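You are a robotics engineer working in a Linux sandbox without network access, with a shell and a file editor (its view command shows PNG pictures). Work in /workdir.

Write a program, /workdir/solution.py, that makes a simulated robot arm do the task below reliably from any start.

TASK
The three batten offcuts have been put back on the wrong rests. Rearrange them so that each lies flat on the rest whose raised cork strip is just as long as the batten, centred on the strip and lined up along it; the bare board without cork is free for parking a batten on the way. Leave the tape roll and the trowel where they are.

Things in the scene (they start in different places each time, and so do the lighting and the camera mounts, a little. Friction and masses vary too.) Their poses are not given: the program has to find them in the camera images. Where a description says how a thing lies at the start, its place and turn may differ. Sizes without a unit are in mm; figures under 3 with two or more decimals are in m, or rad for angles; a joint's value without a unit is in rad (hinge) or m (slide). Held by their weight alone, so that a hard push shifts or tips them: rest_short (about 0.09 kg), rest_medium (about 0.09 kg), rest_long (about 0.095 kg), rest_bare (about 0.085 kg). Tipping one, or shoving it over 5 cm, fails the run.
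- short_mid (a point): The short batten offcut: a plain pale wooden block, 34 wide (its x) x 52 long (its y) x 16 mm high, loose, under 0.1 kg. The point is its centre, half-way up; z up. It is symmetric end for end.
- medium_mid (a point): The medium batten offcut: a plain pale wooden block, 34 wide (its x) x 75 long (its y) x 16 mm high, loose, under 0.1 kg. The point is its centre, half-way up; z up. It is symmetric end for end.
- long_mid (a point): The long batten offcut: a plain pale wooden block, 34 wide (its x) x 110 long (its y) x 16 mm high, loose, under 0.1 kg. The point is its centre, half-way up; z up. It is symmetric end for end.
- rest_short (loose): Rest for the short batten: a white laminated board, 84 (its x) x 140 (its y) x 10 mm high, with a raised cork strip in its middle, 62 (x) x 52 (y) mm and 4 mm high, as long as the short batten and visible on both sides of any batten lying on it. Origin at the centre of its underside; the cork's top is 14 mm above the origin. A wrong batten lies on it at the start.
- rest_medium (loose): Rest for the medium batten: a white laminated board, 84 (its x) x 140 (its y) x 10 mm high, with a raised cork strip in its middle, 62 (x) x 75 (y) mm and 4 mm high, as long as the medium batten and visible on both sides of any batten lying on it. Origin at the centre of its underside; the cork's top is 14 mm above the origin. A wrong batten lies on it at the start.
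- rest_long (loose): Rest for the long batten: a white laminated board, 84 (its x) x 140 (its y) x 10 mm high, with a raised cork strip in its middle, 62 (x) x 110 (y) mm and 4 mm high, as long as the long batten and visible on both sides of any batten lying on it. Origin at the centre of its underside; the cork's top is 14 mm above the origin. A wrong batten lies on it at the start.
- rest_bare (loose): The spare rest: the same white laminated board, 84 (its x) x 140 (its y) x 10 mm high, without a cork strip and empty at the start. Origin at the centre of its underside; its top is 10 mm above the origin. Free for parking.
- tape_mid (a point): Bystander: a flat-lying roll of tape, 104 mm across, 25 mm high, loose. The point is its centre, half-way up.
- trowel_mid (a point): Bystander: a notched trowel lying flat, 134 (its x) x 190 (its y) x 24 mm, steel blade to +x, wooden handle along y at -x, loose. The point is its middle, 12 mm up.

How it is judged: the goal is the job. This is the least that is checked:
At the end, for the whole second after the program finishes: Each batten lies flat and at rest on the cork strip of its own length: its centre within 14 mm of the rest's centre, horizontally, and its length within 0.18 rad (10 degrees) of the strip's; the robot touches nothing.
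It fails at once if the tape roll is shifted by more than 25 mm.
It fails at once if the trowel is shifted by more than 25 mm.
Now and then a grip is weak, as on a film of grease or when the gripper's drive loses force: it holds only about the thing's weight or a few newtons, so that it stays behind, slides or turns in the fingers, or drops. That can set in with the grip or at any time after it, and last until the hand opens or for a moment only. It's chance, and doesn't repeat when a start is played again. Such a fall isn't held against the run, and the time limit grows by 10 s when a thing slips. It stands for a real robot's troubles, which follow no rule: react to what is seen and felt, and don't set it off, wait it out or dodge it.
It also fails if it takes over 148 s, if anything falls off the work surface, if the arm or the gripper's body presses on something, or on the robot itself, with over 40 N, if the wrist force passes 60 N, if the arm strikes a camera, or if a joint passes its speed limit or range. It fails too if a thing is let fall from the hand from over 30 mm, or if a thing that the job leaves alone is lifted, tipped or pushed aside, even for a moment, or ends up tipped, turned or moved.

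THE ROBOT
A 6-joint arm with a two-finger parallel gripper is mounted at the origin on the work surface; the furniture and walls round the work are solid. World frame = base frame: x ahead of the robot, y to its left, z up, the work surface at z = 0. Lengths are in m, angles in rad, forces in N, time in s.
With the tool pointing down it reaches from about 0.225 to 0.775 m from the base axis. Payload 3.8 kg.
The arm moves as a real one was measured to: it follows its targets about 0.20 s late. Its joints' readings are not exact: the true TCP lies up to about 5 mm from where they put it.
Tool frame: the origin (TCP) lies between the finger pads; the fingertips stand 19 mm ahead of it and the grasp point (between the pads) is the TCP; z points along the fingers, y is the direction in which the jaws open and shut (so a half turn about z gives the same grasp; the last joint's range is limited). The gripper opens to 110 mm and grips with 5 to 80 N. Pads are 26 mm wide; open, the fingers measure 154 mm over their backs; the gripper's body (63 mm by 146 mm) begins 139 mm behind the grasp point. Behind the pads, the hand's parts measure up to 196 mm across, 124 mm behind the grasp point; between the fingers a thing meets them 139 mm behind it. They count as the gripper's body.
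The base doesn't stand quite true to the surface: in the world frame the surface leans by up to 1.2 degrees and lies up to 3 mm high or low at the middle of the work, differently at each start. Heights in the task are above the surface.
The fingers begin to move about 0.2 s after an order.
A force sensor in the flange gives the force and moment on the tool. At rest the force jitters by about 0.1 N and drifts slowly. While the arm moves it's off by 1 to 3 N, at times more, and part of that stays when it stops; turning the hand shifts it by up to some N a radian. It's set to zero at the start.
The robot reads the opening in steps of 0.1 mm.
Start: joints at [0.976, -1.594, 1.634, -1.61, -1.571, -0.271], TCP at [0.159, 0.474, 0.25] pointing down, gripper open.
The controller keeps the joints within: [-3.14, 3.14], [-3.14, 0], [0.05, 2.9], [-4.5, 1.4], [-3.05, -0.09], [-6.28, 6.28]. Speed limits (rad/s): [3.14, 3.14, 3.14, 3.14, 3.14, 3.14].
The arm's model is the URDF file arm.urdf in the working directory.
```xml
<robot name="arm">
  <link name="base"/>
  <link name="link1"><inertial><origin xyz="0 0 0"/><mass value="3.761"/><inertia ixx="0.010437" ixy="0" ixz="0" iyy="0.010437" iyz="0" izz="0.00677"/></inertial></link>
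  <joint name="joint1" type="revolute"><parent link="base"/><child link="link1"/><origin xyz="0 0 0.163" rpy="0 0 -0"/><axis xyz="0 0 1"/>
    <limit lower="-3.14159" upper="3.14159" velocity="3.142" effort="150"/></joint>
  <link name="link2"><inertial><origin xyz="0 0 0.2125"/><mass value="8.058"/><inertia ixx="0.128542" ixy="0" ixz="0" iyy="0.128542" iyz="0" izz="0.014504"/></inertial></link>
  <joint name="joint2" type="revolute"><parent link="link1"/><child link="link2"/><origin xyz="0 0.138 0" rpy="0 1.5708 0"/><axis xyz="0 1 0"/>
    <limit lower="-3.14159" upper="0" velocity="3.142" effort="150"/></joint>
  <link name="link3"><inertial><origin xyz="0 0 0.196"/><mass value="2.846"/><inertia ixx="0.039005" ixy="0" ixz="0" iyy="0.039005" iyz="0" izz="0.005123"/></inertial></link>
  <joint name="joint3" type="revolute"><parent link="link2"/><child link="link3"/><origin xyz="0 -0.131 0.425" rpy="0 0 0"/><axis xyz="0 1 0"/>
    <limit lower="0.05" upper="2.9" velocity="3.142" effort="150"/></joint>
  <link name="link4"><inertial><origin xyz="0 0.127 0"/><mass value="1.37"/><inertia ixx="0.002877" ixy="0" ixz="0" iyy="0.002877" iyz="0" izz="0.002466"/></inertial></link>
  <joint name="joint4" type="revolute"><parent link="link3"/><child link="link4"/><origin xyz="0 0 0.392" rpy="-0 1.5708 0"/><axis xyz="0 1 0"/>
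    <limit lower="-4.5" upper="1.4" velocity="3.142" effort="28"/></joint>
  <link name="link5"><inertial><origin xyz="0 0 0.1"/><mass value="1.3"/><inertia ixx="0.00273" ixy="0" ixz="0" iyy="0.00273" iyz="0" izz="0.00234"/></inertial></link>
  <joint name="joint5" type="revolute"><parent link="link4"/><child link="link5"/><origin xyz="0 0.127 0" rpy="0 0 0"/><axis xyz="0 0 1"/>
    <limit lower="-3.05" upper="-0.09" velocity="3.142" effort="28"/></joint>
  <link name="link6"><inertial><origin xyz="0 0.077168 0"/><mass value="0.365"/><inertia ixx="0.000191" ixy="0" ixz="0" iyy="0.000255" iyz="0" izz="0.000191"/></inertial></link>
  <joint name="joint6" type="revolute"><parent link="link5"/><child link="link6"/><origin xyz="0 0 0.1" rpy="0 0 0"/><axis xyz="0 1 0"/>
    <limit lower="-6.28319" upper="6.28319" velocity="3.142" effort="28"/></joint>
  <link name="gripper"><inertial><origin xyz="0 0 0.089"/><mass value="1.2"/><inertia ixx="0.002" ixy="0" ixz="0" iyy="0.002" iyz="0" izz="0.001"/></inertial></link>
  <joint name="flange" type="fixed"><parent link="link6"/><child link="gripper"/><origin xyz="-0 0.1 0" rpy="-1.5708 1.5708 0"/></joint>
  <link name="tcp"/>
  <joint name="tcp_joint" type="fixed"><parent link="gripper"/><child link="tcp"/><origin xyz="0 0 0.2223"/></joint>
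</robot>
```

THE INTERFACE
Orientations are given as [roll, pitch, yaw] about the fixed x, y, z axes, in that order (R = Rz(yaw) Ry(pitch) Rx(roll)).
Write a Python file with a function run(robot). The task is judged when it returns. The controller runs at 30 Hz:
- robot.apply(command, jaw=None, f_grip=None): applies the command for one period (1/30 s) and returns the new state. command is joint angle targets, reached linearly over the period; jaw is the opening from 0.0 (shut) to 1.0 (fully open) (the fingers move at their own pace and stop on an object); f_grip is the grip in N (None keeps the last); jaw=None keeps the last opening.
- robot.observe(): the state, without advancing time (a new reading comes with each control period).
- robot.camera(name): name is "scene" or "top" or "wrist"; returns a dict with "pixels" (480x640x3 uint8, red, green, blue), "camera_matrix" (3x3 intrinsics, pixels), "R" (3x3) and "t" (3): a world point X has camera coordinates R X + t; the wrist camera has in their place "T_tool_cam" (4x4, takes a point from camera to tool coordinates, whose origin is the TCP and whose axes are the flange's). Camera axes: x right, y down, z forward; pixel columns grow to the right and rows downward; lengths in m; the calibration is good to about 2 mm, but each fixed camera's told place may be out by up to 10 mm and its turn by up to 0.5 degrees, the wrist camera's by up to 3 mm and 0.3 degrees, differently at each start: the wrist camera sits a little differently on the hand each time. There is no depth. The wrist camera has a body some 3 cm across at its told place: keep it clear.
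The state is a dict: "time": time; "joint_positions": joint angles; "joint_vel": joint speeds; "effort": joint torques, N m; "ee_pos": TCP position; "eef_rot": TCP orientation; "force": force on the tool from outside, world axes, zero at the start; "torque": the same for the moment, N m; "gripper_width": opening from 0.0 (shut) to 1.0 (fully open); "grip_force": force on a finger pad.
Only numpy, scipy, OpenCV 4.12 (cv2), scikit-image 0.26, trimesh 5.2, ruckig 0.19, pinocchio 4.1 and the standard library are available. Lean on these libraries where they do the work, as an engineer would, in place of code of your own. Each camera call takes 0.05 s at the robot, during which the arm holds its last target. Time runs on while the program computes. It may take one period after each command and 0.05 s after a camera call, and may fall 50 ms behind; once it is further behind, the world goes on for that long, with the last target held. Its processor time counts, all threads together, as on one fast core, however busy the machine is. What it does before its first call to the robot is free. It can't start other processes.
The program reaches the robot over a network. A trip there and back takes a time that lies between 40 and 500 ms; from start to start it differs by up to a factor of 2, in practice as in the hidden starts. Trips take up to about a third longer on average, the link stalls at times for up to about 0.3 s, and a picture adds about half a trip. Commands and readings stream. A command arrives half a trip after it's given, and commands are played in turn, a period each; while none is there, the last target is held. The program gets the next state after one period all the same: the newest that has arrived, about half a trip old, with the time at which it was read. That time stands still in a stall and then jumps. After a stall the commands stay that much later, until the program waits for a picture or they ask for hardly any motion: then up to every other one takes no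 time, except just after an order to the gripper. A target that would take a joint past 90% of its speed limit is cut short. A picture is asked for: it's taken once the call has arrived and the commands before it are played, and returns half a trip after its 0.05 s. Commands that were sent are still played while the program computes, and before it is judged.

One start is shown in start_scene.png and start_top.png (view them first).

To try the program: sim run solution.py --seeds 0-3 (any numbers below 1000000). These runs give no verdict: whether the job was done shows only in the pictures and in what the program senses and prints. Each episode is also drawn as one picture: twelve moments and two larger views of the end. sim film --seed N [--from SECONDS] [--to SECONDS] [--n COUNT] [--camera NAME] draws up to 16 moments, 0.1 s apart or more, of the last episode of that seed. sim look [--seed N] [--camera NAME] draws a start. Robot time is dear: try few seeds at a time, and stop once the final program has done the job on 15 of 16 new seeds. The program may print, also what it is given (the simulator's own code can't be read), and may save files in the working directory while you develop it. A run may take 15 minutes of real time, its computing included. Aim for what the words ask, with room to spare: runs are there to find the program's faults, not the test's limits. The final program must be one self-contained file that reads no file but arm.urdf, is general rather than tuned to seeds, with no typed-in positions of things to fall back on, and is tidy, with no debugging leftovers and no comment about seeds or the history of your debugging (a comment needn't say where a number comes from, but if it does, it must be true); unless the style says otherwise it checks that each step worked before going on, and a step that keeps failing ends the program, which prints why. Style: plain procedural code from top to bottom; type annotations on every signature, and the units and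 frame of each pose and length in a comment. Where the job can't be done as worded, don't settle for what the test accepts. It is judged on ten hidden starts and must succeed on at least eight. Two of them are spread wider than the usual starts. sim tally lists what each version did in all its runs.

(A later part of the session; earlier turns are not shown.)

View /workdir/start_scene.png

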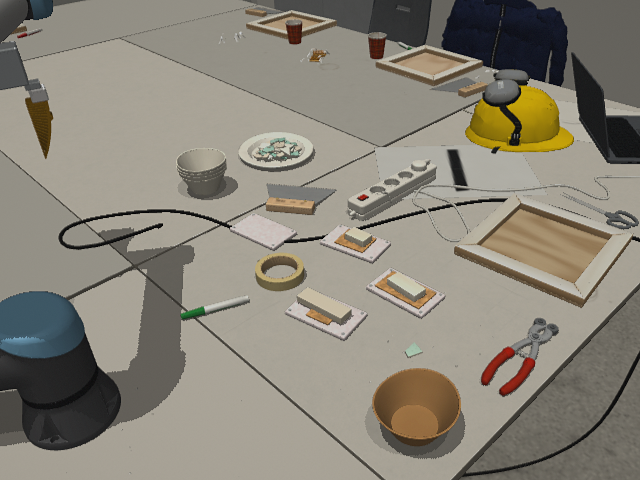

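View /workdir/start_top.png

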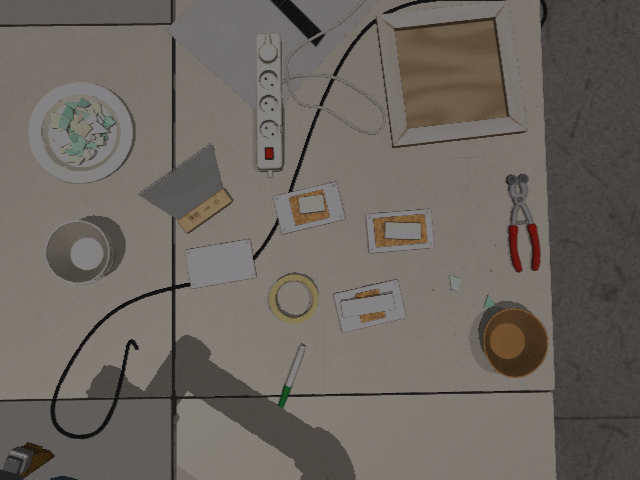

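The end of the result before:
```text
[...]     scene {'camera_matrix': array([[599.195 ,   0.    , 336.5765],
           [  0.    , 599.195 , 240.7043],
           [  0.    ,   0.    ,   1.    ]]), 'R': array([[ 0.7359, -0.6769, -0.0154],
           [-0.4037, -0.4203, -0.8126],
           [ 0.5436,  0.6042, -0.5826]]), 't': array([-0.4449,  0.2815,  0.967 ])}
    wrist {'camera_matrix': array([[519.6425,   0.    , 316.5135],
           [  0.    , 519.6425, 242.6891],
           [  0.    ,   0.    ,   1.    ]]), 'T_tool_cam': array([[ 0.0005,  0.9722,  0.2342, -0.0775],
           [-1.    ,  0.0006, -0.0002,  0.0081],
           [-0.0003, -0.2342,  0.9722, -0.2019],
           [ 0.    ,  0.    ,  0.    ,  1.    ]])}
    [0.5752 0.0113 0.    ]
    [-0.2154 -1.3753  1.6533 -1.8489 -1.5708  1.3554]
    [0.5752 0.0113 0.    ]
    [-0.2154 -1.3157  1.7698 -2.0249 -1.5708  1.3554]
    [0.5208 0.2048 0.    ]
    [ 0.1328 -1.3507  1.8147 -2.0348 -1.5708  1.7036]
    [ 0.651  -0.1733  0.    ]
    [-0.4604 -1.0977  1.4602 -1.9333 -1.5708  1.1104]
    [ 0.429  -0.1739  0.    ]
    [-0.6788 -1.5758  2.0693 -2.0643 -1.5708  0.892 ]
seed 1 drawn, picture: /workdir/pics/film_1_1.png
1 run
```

```bash
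cd /workdir; python -c "
import cv2,numpy as np,pickle
np.set_printoptions(precision=4,suppress=True,linewidth=200)
o,v,l=pickle.load(open('dev/probe.pkl','rb'))
I=[c['pixels'][...,::-1] for c,s in v]+[o['top']['pixels'][...,::-1]]
cv2.imwrite('m.png',np.vstack([np.hstack(I[0:2]),np.hstack(I[2:4]),np.hstack(I[4:6])]))
for q,s in l[::4]: print(round(s['time'],3),(s['joint_positions']-q),s['force'],round(s['gripper_width'],3),round(s['grip_force'],2))
"
```

View /workdir/m.png

View /workdir/pics/film_1_1.png

```text
0.658 [ 0.0001 -0.     -0.      0.     -0.     -0.0001] [ 0.0921 -0.0254 -0.0855] 1.0 0.0
0.792 [ 0.0058 -0.0011 -0.0001  0.0012 -0.     -0.0079] [-0.0636  0.1488  0.0313] 1.0 0.0
0.925 [ 0.0298 -0.0055 -0.0005  0.006   0.     -0.0407] [-0.4748  0.5104  0.1   ] 1.0 0.0
1.058 [ 0.0759 -0.014  -0.0013  0.0152  0.0001 -0.1033] [-1.0449 -0.2435  0.3673] 1.0 0.0
1.192 [ 0.1367 -0.0252 -0.0023  0.0273  0.0001 -0.1861] [-1.7106  0.5967  0.0497] 1.0 0.0
1.325 [ 0.2016 -0.0372 -0.0033  0.0403  0.0002 -0.2744] [-1.3237  0.5217  0.6491] 1.0 0.0
1.458 [ 0.2607 -0.0481 -0.0043  0.0521  0.0002 -0.3551] [-2.1801  1.8282 -0.7222] 1.0 0.0
1.592 [ 0.3063 -0.0564 -0.0051  0.0612  0.0002 -0.4174] [-3.8323  2.3322 -1.0252] 1.0 0.0
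1.725 [ 0.3329 -0.0612 -0.0055  0.0665  0.0002 -0.4539] [-4.6879  0.7287  0.0791] 1.0 0.0
1.858 [ 0.3375 -0.062  -0.0056  0.0674  0.0001 -0.4603] [-4.8764  2.0728  3.306 ] 1.0 0.0
1.992 [ 0.3195 -0.0586 -0.0053  0.0638  0.0001 -0.4361] [-5.4142  2.1697  0.064 ] 1.0 0.0
2.133 [ 0.2724 -0.0499 -0.0045  0.0544 -0.     -0.3722] [-7.19    4.506  -0.6731] 1.0 0.0
2.258 [ 0.226  -0.0413 -0.0037  0.0452 -0.0001 -0.3091] [-4.1331  4.1731 -0.4967] 1.0 0.0
2.392 [ 0.1618 -0.0295 -0.0027  0.0324 -0.0001 -0.2218] [-4.8652  4.1181  0.911 ] 1.0 0.0
2.525 [ 0.0977 -0.0178 -0.0016  0.0196 -0.0002 -0.1344] [-6.468   5.1056  0.6789] 1.0 0.0
2.658 [ 0.0455 -0.0082 -0.0007  0.0092 -0.0002 -0.0632] [-5.955   4.4916  0.3475] 1.0 0.0
2.783 [ 0.0172 -0.003  -0.0003  0.0035 -0.0001 -0.0244] [-6.1212  6.0033  0.5532] 1.0 0.0
2.925 [ 0.0046 -0.0008 -0.0001  0.001  -0.0001 -0.0068] [-6.6062  5.9199 -0.2555] 1.0 0.0
3.058 [ 0.0012 -0.0002 -0.      0.0003 -0.     -0.0019] [-5.8833  6.3516  0.389 ] 1.0 0.0
3.192 [ 0.0003 -0.     -0.      0.0001 -0.     -0.0005] [-6.0056  6.5791 -0.0542] 1.0 0.0
3.325 [ 0.0001 -0.     -0.      0.     -0.     -0.0001] [-6.1249  6.6975  0.2086] 1.0 0.0
3.458 [ 0. -0. -0.  0.  0. -0.] [-6.1817  6.5362  0.284 ] 1.0 0.0
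3.592 [ 0. -0.  0. -0. -0. -0.] [-6.0506  6.8676  0.0463] 1.0 0.0
3.958 [-0.     -0.0002 -0.0003  0.0005 -0.      0.    ] [-6.1842  6.9456  0.1629] 1.0 0.0
4.092 [-0.     -0.0034 -0.0067  0.0102 -0.      0.    ] [-6.1592  7.0092  0.02  ] 1.0 0.0
4.225 [ 0.     -0.0121 -0.0237  0.0357 -0.      0.    ] [-6.0874  6.606  -0.0347] 0.986 0.0
4.358 [ 0.     -0.023  -0.0448  0.0674 -0.      0.    ] [-6.2534  6.7037  0.2911] 0.657 0.0
4.492 [ 0.     -0.0305 -0.0594  0.0894 -0.      0.    ] [-5.6749  6.4191  0.8298] 0.604 0.0
4.625 [ 0.     -0.0306 -0.0597  0.09   -0.      0.    ] [-5.2204  5.8269  0.5828] 0.6 0.0
4.758 [-0.     -0.0232 -0.0454  0.0686 -0.      0.    ] [-5.7799  5.8585  0.5883] 0.6 0.0
4.892 [-0.     -0.0123 -0.0243  0.037  -0.      0.    ] [-6.0217  6.031  -0.226 ] 0.6 0.0
5.025 [-0.     -0.0045 -0.0091  0.0142 -0.     -0.    ] [-5.8167  6.2349 -0.1643] 0.6 0.0
5.158 [-0.     -0.0013 -0.0027  0.0044 -0.      0.    ] [-5.8919  6.4272  0.6082] 0.6 0.0
5.292 [-0.     -0.0003 -0.0007  0.0012 -0.      0.    ] [-6.0795  6.7178  0.5196] 0.6 0.0
5.425 [-0.     -0.0001 -0.0002  0.0003 -0.      0.    ] [-5.9238  6.6288  0.6054] 0.6 0.0
5.558 [-0.     -0.     -0.0001  0.0001 -0.      0.    ] [-5.8329  6.5753  0.7831] 0.6 0.0
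5.692 [-0. -0. -0.  0.  0.  0.] [-6.1003  6.4978  0.8315] 0.6 0.0
5.825 [ 0.  0. -0.  0. -0.  0.] [-5.9599  6.344   0.9101] 0.6 0.0
6.183 [-0.0009  0.0001 -0.0001  0.      0.     -0.0009] [-6.0949  6.5492  0.8789] 0.6 0.0
6.317 [-0.0201  0.002  -0.0026  0.0006 -0.     -0.0202] [-6.1985  6.4926  0.6593] 0.6 0.0
6.45 [-0.0711  0.0071 -0.0092  0.002  -0.0001 -0.071 ] [-5.8434  5.8165  0.4129] 0.6 0.0
6.583 [-0.1349  0.0136 -0.0174  0.0038 -0.0002 -0.1343] [-6.1207  4.5891  0.4206] 0.6 0.0
6.717 [-0.1781  0.018  -0.023   0.005  -0.0002 -0.1773] [-6.1202  3.2442  0.0471] 0.6 0.0
6.85 [-0.1787  0.018  -0.0229  0.005  -0.0001 -0.1781] [-5.781   6.158  -0.7529] 0.6 0.0
6.983 [-0.1357  0.0137 -0.0175  0.0038  0.     -0.1356] [-6.0328  6.1646 -0.031 ] 0.6 0.0
7.117 [-0.0725  0.0073 -0.0095  0.0021  0.0002 -0.073 ] [-7.0666  8.5985  0.7551] 0.6 0.0
7.25 [-0.0272  0.0027 -0.0035  0.0009  0.0002 -0.0279] [-7.1112  7.282  -0.4326] 0.6 0.0
7.375 [-0.0086  0.0008 -0.0011  0.0003  0.0001 -0.0092] [-6.2335  6.1284  0.4217] 0.6 0.0
7.517 [-0.0021  0.0002 -0.0003  0.0001  0.     -0.0024] [-6.652   6.3797  0.3637] 0.6 0.0
7.65 [-0.0006  0.0001 -0.0001  0.      0.     -0.0007] [-5.9334  5.9707 -0.0098] 0.6 0.0
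7.783 [-0.0001  0.     -0.      0.      0.     -0.0002] [-5.8254  5.8994  0.1898] 0.6 0.0
7.917 [-0.  0. -0.  0. -0. -0.] [-5.8792  5.9939  0.1806] 0.6 0.0
8.05 [-0.  0.  0.  0. -0. -0.] [-5.7037  6.1275  0.2699] 0.6 0.0
8.408 [ 0.0016 -0.0007  0.001  -0.0003 -0.      0.0016] [-5.7656  6.0923  0.298 ] 0.6 0.0
8.542 [ 0.0343 -0.0146  0.0205 -0.0059  0.      0.0343] [-5.7567  6.0604  0.2864] 0.6 0.0
8.675 [ 0.1213 -0.0518  0.0725 -0.0206  0.0001  0.1211] [-7.0676  6.7822 -0.2346] 0.6 0.0
8.808 [ 0.2299 -0.098   0.1372 -0.039   0.0003  0.2289] [-7.3315  8.1545  0.1141] 0.6 0.0
8.95 [ 0.2976 -0.1268  0.1774 -0.0505  0.0004  0.296 ] [-7.9033  9.3929 -0.6696] 0.6 0.0
9.075 [ 0.3047 -0.1298  0.1816 -0.052   0.0003  0.3034] [-6.1727  7.651  -0.5723] 0.6 0.0
9.208 [ 0.2315 -0.0985  0.138  -0.0398  0.0001  0.2311] [-4.399   6.2721  1.403 ] 0.6 0.0
9.342 [ 0.1235 -0.0526  0.0739 -0.0215 -0.0002  0.1243] [-5.49    3.1272  0.1921] 0.6 0.0
9.475 [ 0.046  -0.0196  0.028  -0.0084 -0.0004  0.0476] [-6.1024  3.2919 -0.3186] 0.6 0.0
9.6 [ 0.0143 -0.0062  0.0091 -0.0028 -0.0002  0.0157] [-6.0176  5.4891  0.2358] 0.6 0.0
9.742 [ 0.0035 -0.0015  0.0023 -0.0007 -0.0001  0.0041] [-5.9784  6.1291  0.7458] 0.6 0.0
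9.875 [ 0.0009 -0.0004  0.0006 -0.0002 -0.      0.0011] [-6.682   6.2986 -0.055 ] 0.6 0.0
10.017 [ 0.0002 -0.0001  0.0002 -0.0001 -0.      0.0003] [-6.6881  6.3676 -0.4929] 0.6 0.0
10.142 [ 0.0001 -0.      0.     -0.     -0.      0.0001] [-6.4618  6.0572 -0.1564] 0.6 0.0
10.283 [ 0. -0.  0.  0. -0.  0.] [-6.3337  6.1546 -0.3424] 0.6 0.0
10.633 [ 0.0006  0.0013 -0.0016  0.0003 -0.      0.0006] [-6.3789  6.2422 -0.2395] 0.6 0.0
10.767 [ 0.0126  0.0277 -0.0353  0.0076  0.      0.0126] [-6.272   6.0252 -0.2567] 0.6 0.0
10.9 [ 0.0447  0.0978 -0.1244  0.0267  0.0001  0.0446] [-5.0174  6.5486 -0.0672] 0.585 0.0
11.033 [ 0.0846  0.1852 -0.2355  0.0504  0.0001  0.0843] [-4.5729  6.5716  0.1139] 0.188 0.0
11.167 [ 0.1116  0.2445 -0.3109  0.0665  0.0001  0.1112] [-4.2847  6.042   0.3178] 0.011 0.0
11.3 [ 0.1119  0.2453 -0.3122  0.0668  0.      0.1117] [-5.2244  6.8867  0.5365] 0.004 0.0
11.433 [ 0.085   0.1863 -0.2375  0.051  -0.0001  0.0851] [-7.1148  5.0661 -0.7755] 0.004 0.0
11.567 [ 0.0455  0.0997 -0.1273  0.0276 -0.0001  0.0458] [-6.9599  5.6503 -0.5198] 0.004 0.0
11.7 [ 0.0173  0.0375 -0.0481  0.0107 -0.0001  0.0175] [-7.9072  6.5078 -0.985 ] 0.004 0.0
11.833 [ 0.0052  0.0111 -0.0144  0.0033 -0.0001  0.0054] [-6.5255  5.6321  0.7291] 0.004 0.0
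11.967 [ 0.0014  0.003  -0.0041  0.0009 -0.      0.0015] [-5.4585  5.7065  0.028 ] 0.004 0.0
12.1 [ 0.0004  0.0008 -0.0011  0.0003 -0.      0.0004] [-5.5592  5.8694 -0.0261] 0.004 0.0
12.233 [ 0.0001  0.0002 -0.0003  0.0001 -0.      0.0001] [-5.7691  5.9783  0.1534] 0.004 0.0
12.358 [ 0.      0.0001 -0.0001  0.     -0.      0.    ] [-5.568   6.0065  0.2183] 0.004 0.0
12.5 [ 0.  0. -0.  0. -0.  0.] [-5.5966  5.9505  0.2168] 0.004 0.0
```

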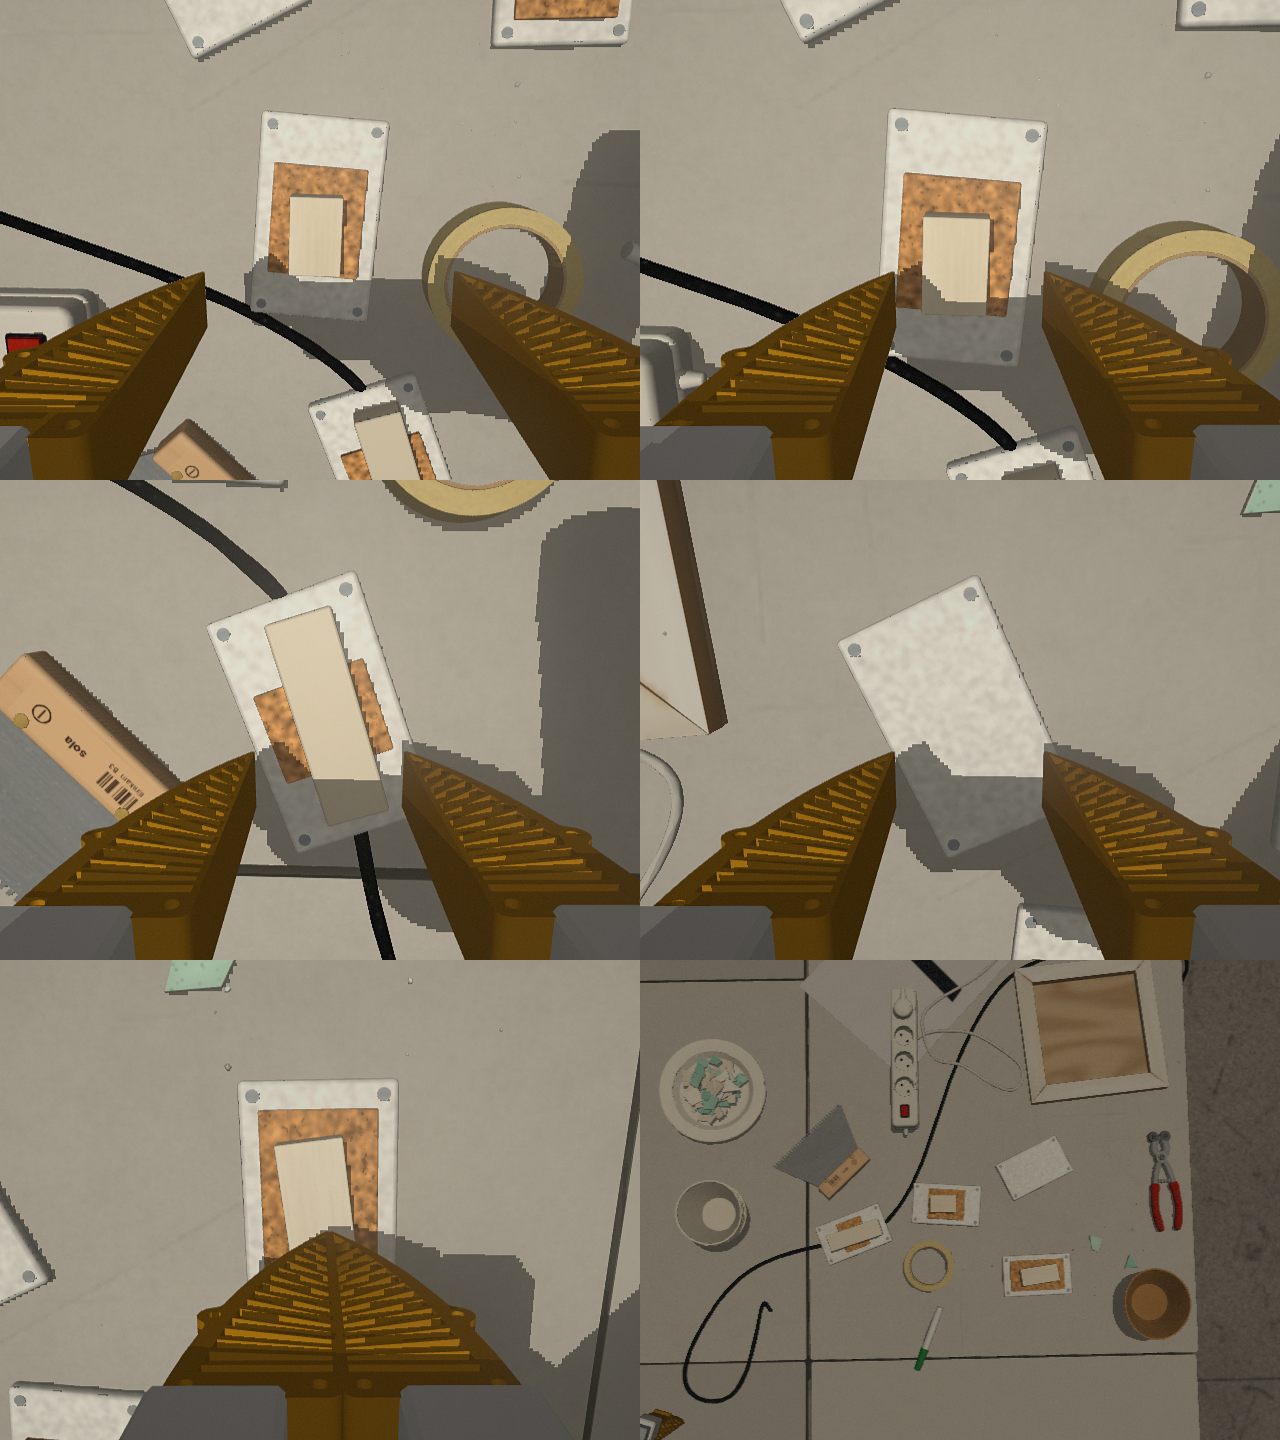

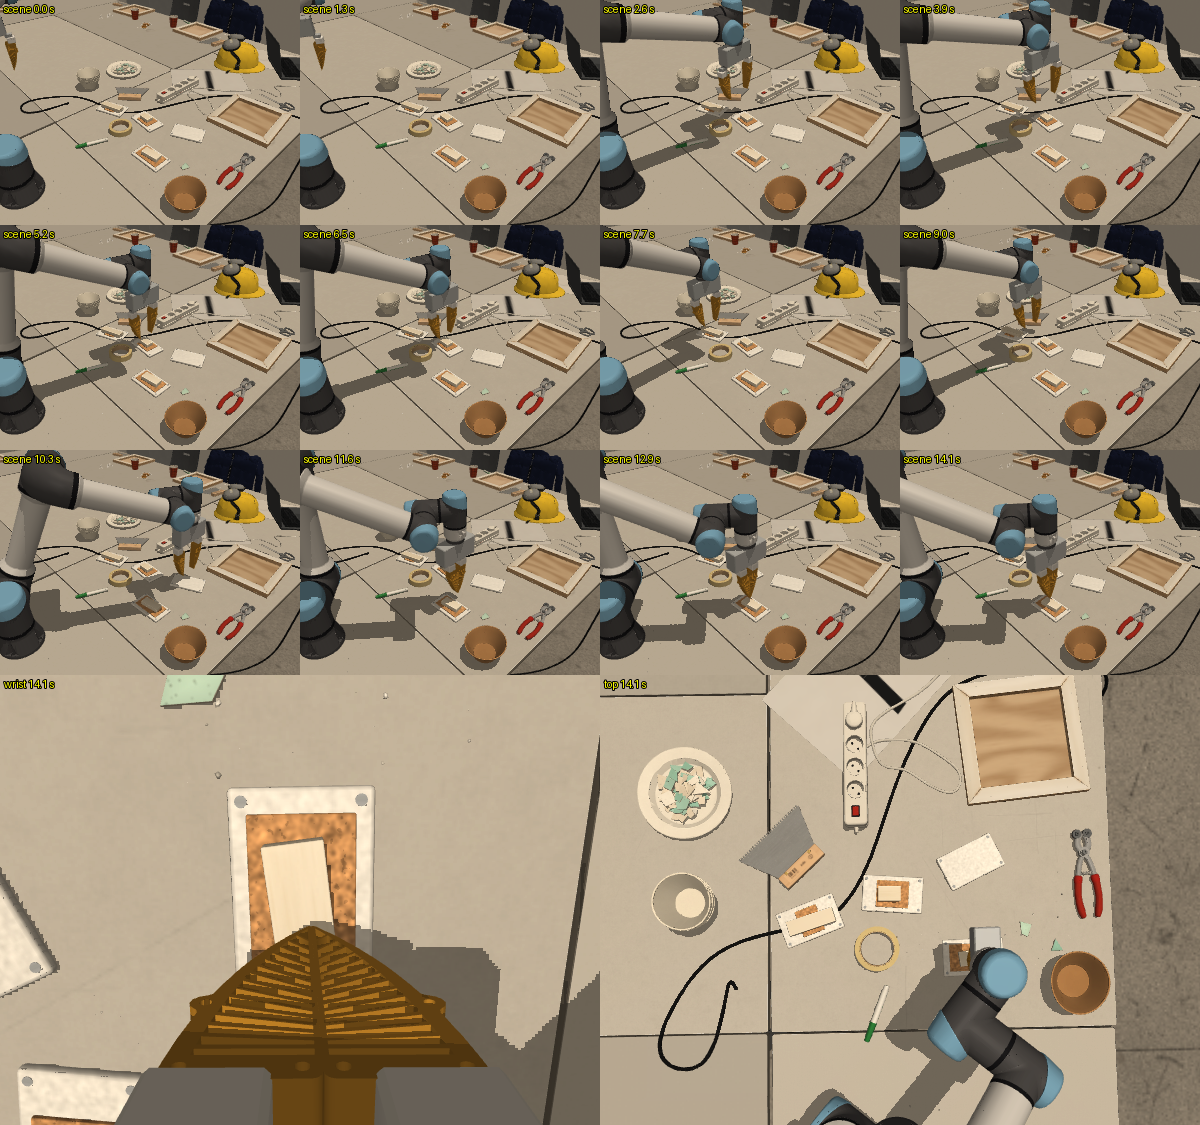

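```bash
cd /workdir; mkdir -p dev/top; for i in 1 2 3 4 5 6; do cp pics/look_$i.png dev/top/$i.png; done; for s in $(seq 7 30); do f=$(sim look --seed $s --camera top | sed 's/picture: //'); cp $f dev/top/$s.png; done; python -c "
import cv2,numpy as np
I=[cv2.imread(f'dev/top/{i}.png')[120:420,110:510] for i in range(7,31)]
cv2.imwrite('m.png',np.vstack([np.hstack(I[i:i+4]) for i in range(0,24,4)]))
a=cv2.imread('dev/top/6.png')[150:380,160:480]
cv2.imwrite('z.png',cv2.resize(np.clip((a.astype(float)-40)*2.5,0,255).astype('uint8'),None,fx=4,fy=4,interpolation=cv2.INTER_NEAREST))"
```

View /workdir/m.png

View /workdir/z.png

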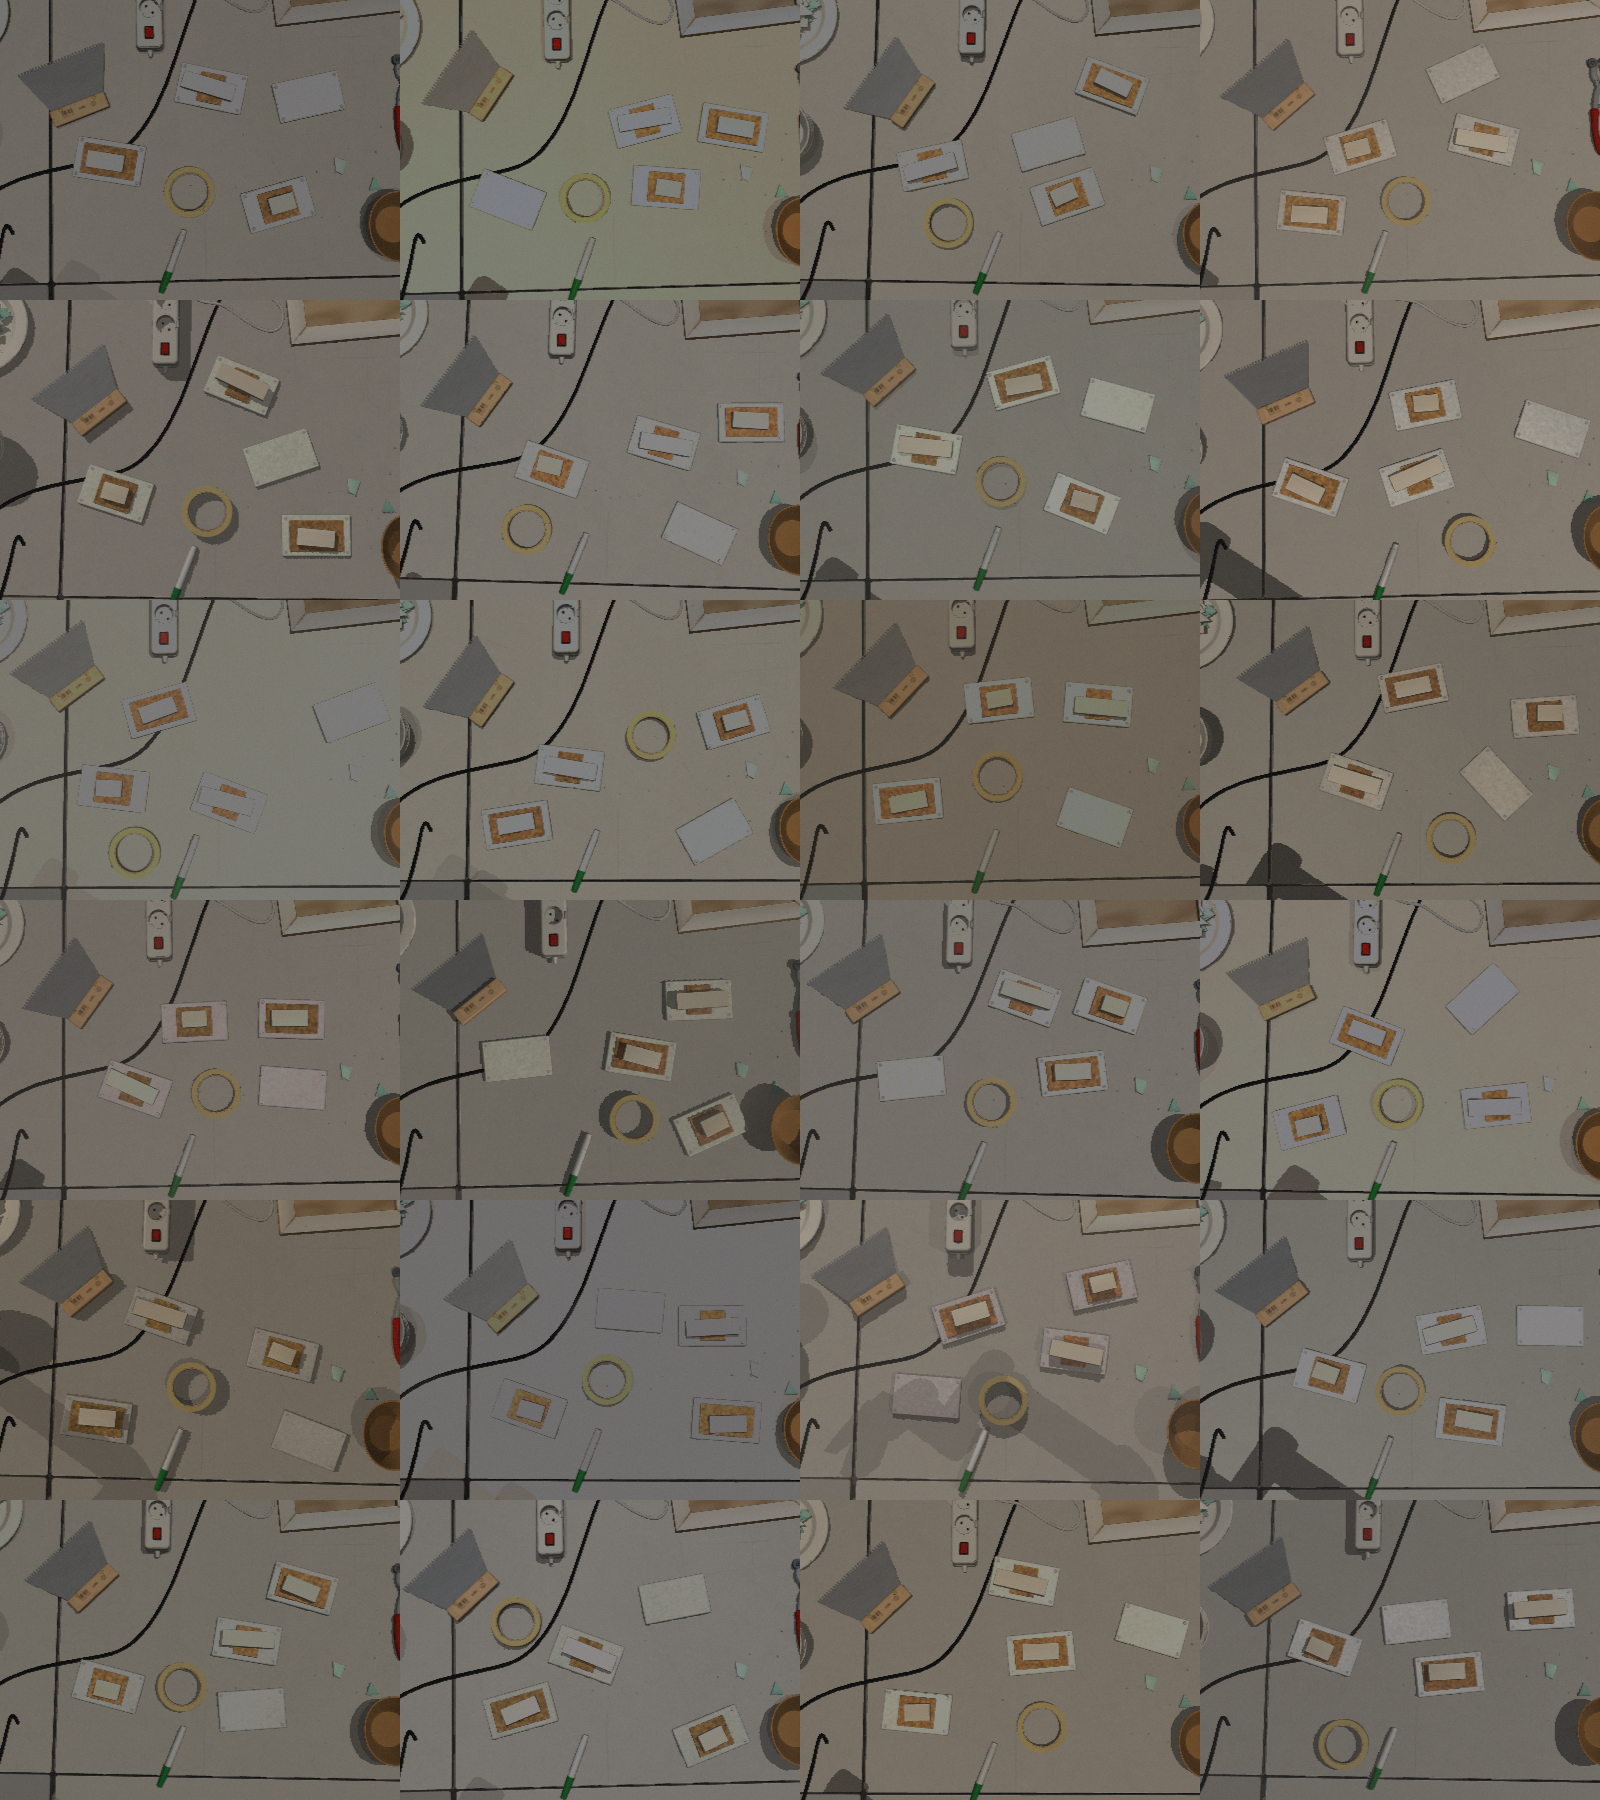

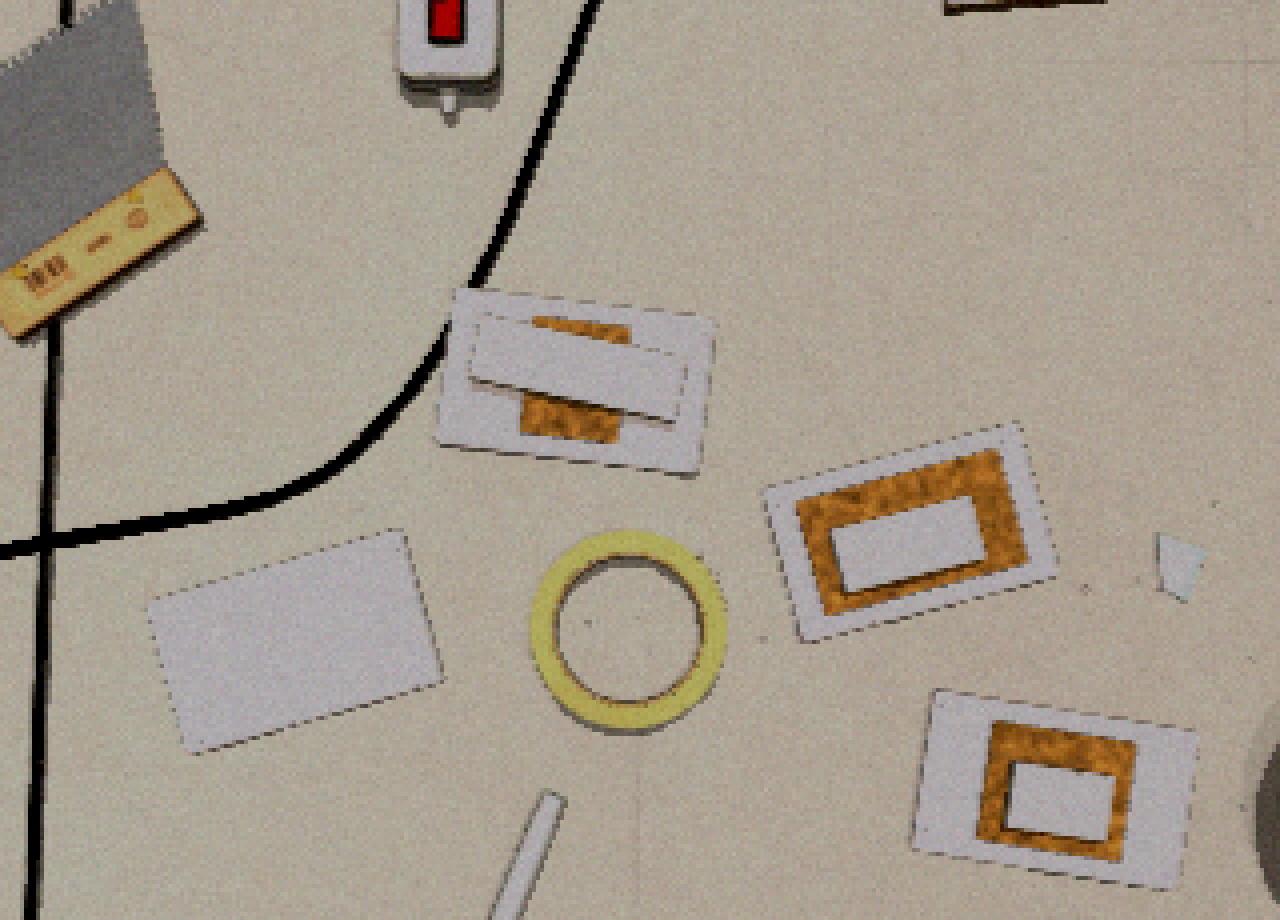

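```bash
cd /workdir; cat > dev/t1.py <<'E'
import numpy as np,cv2,pickle,time
cv2.setNumThreads(1)
o,v,l=pickle.load(open('dev/probe.pkl','rb'));c=o['top'];P=c['camera_matrix']@np.c_[c['R'],c['t']]
def rectify(img,P,centre,z,yaw,res,n):
    cs,sn=np.cos(yaw)*res,np.sin(yaw)*res;h=(n-1)/2
    A=np.array([[cs,-sn,centre[0]-h*(cs-sn)],[sn,cs,centre[1]-h*(sn+cs)],[0,0,z],[0,0,1]])
    return cv2.warpPerspective(img,P@A,(n,n),flags=cv2.INTER_LINEAR|cv2.WARP_INVERSE_MAP,borderMode=cv2.BORDER_REPLICATE),A
def feat(px):
    L=np.log(px.astype(np.float32)+8)
    m=L.mean(2,keepdims=True)
    return cv2.GaussianBlur(m+2*(L-m),(0,0),.6)
def search(F,P,centre,z,half,res,size):
    n=int(2*half/res)|1;out=[]
    a,b=[int(round(s/2/res)) for s in size]
    for yaw in np.radians(np.arange(0,90,3)):
        I,A=rectify(F,P,centre,z,yaw,res,n)
        E=[]
        for dx,dy in((1,0),(0,1)):
            g=cv2.blur(cv2.Sobel(I,-1,dx,dy,ksize=1),(1+6*dy,1+6*dx))
            g=cv2.sqrt(cv2.transform(g*g,np.ones((1,3),np.float32)))
            g=np.maximum(g-.015,0);g=g/(g+.04)
            E.append(cv2.dilate(g,np.ones((1+2*dy,1+2*dx))))
        for k,(p,q) in enumerate(((a,b),(b,a))):
            ex=cv2.blur(E[0],(1,2*q+1));ey=cv2.blur(E[1],(2*p+1,1))
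            S=[np.roll(ex,p,1),np.roll(ex,-p,1),np.roll(ey,q,0),np.roll(ey,-q,0)]
            S=np.sqrt(np.sqrt(S[0]*S[1]*S[2]*S[3]+1e-6))
            for _ in range(4):
                _,s,_,loc=cv2.minMaxLoc(S);out.append((s,*(A@[*loc,1])[:2],yaw+k*np.pi/2));cv2.circle(S,loc,a,0,-1)
    out.sort(reverse=True);keep=[]
    for r in out:
        if all(np.hypot(r[1]-k[1],r[2]-k[2])>.07 for k in keep):keep.append(r)
    return keep
ims=[]
for i in range(1,31):
    im=cv2.imread(f'dev/top/{i}.png');t=time.time()
    k=search(feat(im),P,(.5,0),.01,.45,.002,(.084,.14))
    print(i,round(time.time()-t,2),np.round([r[0] for r in k[:7]],2),np.round([r[1:3] for r in k[:5]],2).tolist())
    for j,r in enumerate(k[:5]):
        cs,sn=np.cos(r[3]),np.sin(r[3]);pts=np.array([[r[1]+cs*x-sn*y,r[2]+sn*x+cs*y,.01,1] for x,y in[(.042,.07),(-.042,.07),(-.042,-.07),(.042,-.07)]])@P.T
        cv2.polylines(im,[np.int32(pts[:,:2]/pts[:,2:])],True,(0,255,0) if j<4 else (0,0,255))
    ims.append(cv2.resize(im,None,fx=.5,fy=.5,interpolation=cv2.INTER_AREA))
cv2.imwrite('m.png',np.vstack([np.hstack(ims[i:i+5]) for i in range(0,30,5)]))
E
python dev/t1.py
```

View /workdir/m.png

```text
1 0.28 [0.9  0.89 0.88 0.88 0.85 0.8  0.8 ] [[0.58, 0.01], [0.65, -0.17], [0.43, -0.17], [0.52, 0.2], [0.36, -0.4]]
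2 0.28 [0.91 0.89 0.87 0.87 0.83 0.83 0.79] [[0.61, -0.0], [0.44, 0.17], [0.49, -0.17], [0.63, -0.19], [0.79, 0.05]]
3 0.27 [0.87 0.84 0.84 0.84 0.82 0.81 0.79] [[0.65, -0.04], [0.39, -0.16], [0.46, 0.13], [0.58, -0.26], [0.36, -0.42]]
4 0.26 [0.84 0.84 0.82 0.82 0.82 0.8  0.8 ] [[0.5, 0.2], [0.55, -0.49], [0.34, -0.42], [0.35, -0.25], [0.54, -0.17]]
5 0.25 [0.84 0.84 0.84 0.84 0.82 0.79 0.78] [[0.35, -0.41], [0.6, -0.24], [0.45, -0.18], [0.64, -0.03], [0.5, 0.16]]
6 0.25 [0.83 0.8  0.76 0.76 0.76 0.75 0.73] [[1.01, 0.04], [0.34, -0.4], [0.8, 0.03], [0.36, -0.23], [0.57, 0.02]]
7 0.25 [0.86 0.85 0.85 0.85 0.84 0.81 0.8 ] [[0.37, -0.39], [0.41, -0.15], [0.63, -0.22], [0.5, 0.19], [0.65, -0.02]]
8 0.25 [0.86 0.86 0.85 0.85 0.83 0.81 0.81] [[0.44, -0.13], [0.43, 0.2], [0.56, -0.27], [0.35, -0.41], [0.58, -0.09]]
9 0.26 [0.84 0.84 0.84 0.83 0.83 0.81 0.81] [[0.33, -0.41], [0.49, 0.14], [0.53, -0.09], [0.42, -0.13], [0.65, -0.23]]
10 0.26 [0.83 0.82 0.81 0.79 0.79 0.78 0.77] [[0.57, -0.46], [0.54, -0.17], [1.0, 0.08], [0.68, -0.13], [0.4, 0.19]]
11 0.25 [0.9  0.9  0.89 0.88 0.82 0.78 0.75] [[0.44, 0.18], [0.35, -0.23], [0.5, -0.16], [0.65, -0.09], [0.77, 0.02]]
12 0.25 [0.84 0.84 0.83 0.82 0.82 0.81 0.8 ] [[0.57, -0.31], [0.33, -0.39], [0.35, -0.19], [0.54, -0.12], [1.0, 0.04]]
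13 0.25 [0.89 0.89 0.89 0.88 0.83 0.8  0.78] [[0.41, -0.16], [0.66, -0.05], [0.53, 0.16], [0.61, -0.24], [0.37, -0.43]]
14 0.25 [0.88 0.88 0.87 0.87 0.81 0.78 0.76] [[0.45, 0.19], [0.46, -0.03], [0.62, -0.05], [0.56, -0.31], [0.35, -0.42]]
15 0.25 [0.8  0.8  0.79 0.76 0.76 0.76 0.75] [[0.45, 0.18], [0.35, -0.41], [0.61, 0.09], [0.85, -0.11], [0.8, 0.02]]
16 0.27 [0.85 0.84 0.83 0.82 0.82 0.82 0.8 ] [[0.35, -0.4], [0.35, -0.22], [0.58, -0.27], [1.0, 0.04], [0.37, 0.18]]
17 0.27 [0.89 0.88 0.88 0.88 0.81 0.8  0.77] [[0.63, 0.01], [0.61, -0.2], [0.38, -0.19], [0.42, 0.2], [1.02, 0.04]]
18 0.26 [0.85 0.83 0.82 0.81 0.81 0.79 0.79] [[0.45, -0.19], [0.59, -0.29], [0.35, -0.42], [0.46, 0.09], [0.57, 0.44]]
19 0.25 [0.83 0.83 0.81 0.8  0.8  0.78 0.77] [[0.35, -0.41], [0.44, -0.18], [0.99, 0.06], [0.58, -0.18], [0.58, 0.02]]
20 0.25 [0.9  0.9  0.87 0.87 0.82 0.81 0.81] [[0.37, -0.21], [0.51, 0.17], [0.51, -0.08], [0.62, -0.2], [0.8, 0.11]]
21 0.25 [0.86 0.85 0.85 0.82 0.82 0.8  0.78] [[0.61, -0.22], [0.47, -0.14], [0.32, -0.38], [0.52, -0.46], [0.47, 0.19]]
22 0.26 [0.85 0.83 0.82 0.82 0.82 0.8  0.8 ] [[0.32, -0.41], [0.63, -0.17], [0.38, 0.19], [0.55, 0.07], [0.41, -0.19]]
23 0.26 [0.88 0.86 0.85 0.83 0.82 0.81 0.81] [[0.38, 0.21], [0.34, -0.22], [0.51, -0.17], [0.54, -0.46], [1.01, 0.05]]
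24 0.26 [0.84 0.82 0.8  0.79 0.79 0.78 0.78] [[0.35, -0.42], [1.01, 0.03], [0.86, -0.11], [0.38, -0.25], [0.8, 0.02]]
25 0.26 [0.87 0.86 0.84 0.84 0.81 0.78 0.77] [[0.59, 0.07], [0.43, 0.16], [1.01, 0.05], [0.65, -0.21], [0.52, -0.15]]
26 0.26 [0.85 0.84 0.83 0.83 0.79 0.79 0.78] [[0.57, -0.31], [0.37, -0.14], [0.56, -0.1], [0.48, 0.15], [0.34, -0.41]]
27 0.26 [0.86 0.86 0.83 0.83 0.83 0.83 0.82] [[0.65, -0.21], [0.35, -0.37], [0.4, -0.1], [1.01, 0.05], [0.54, -0.09]]
28 0.27 [0.86 0.85 0.85 0.85 0.84 0.84 0.82] [[0.34, -0.22], [0.51, 0.03], [0.4, 0.17], [0.62, -0.15], [0.35, -0.39]]
29 0.25 [0.91 0.88 0.87 0.87 0.81 0.78 0.75] [[0.67, -0.04], [0.56, -0.31], [0.4, 0.18], [0.52, -0.08], [0.33, -0.42]]
30 0.25 [0.88 0.88 0.88 0.88 0.84 0.82 0.82] [[0.58, -0.03], [0.53, 0.16], [0.6, -0.28], [0.47, -0.1], [1.01, 0.03]]
```

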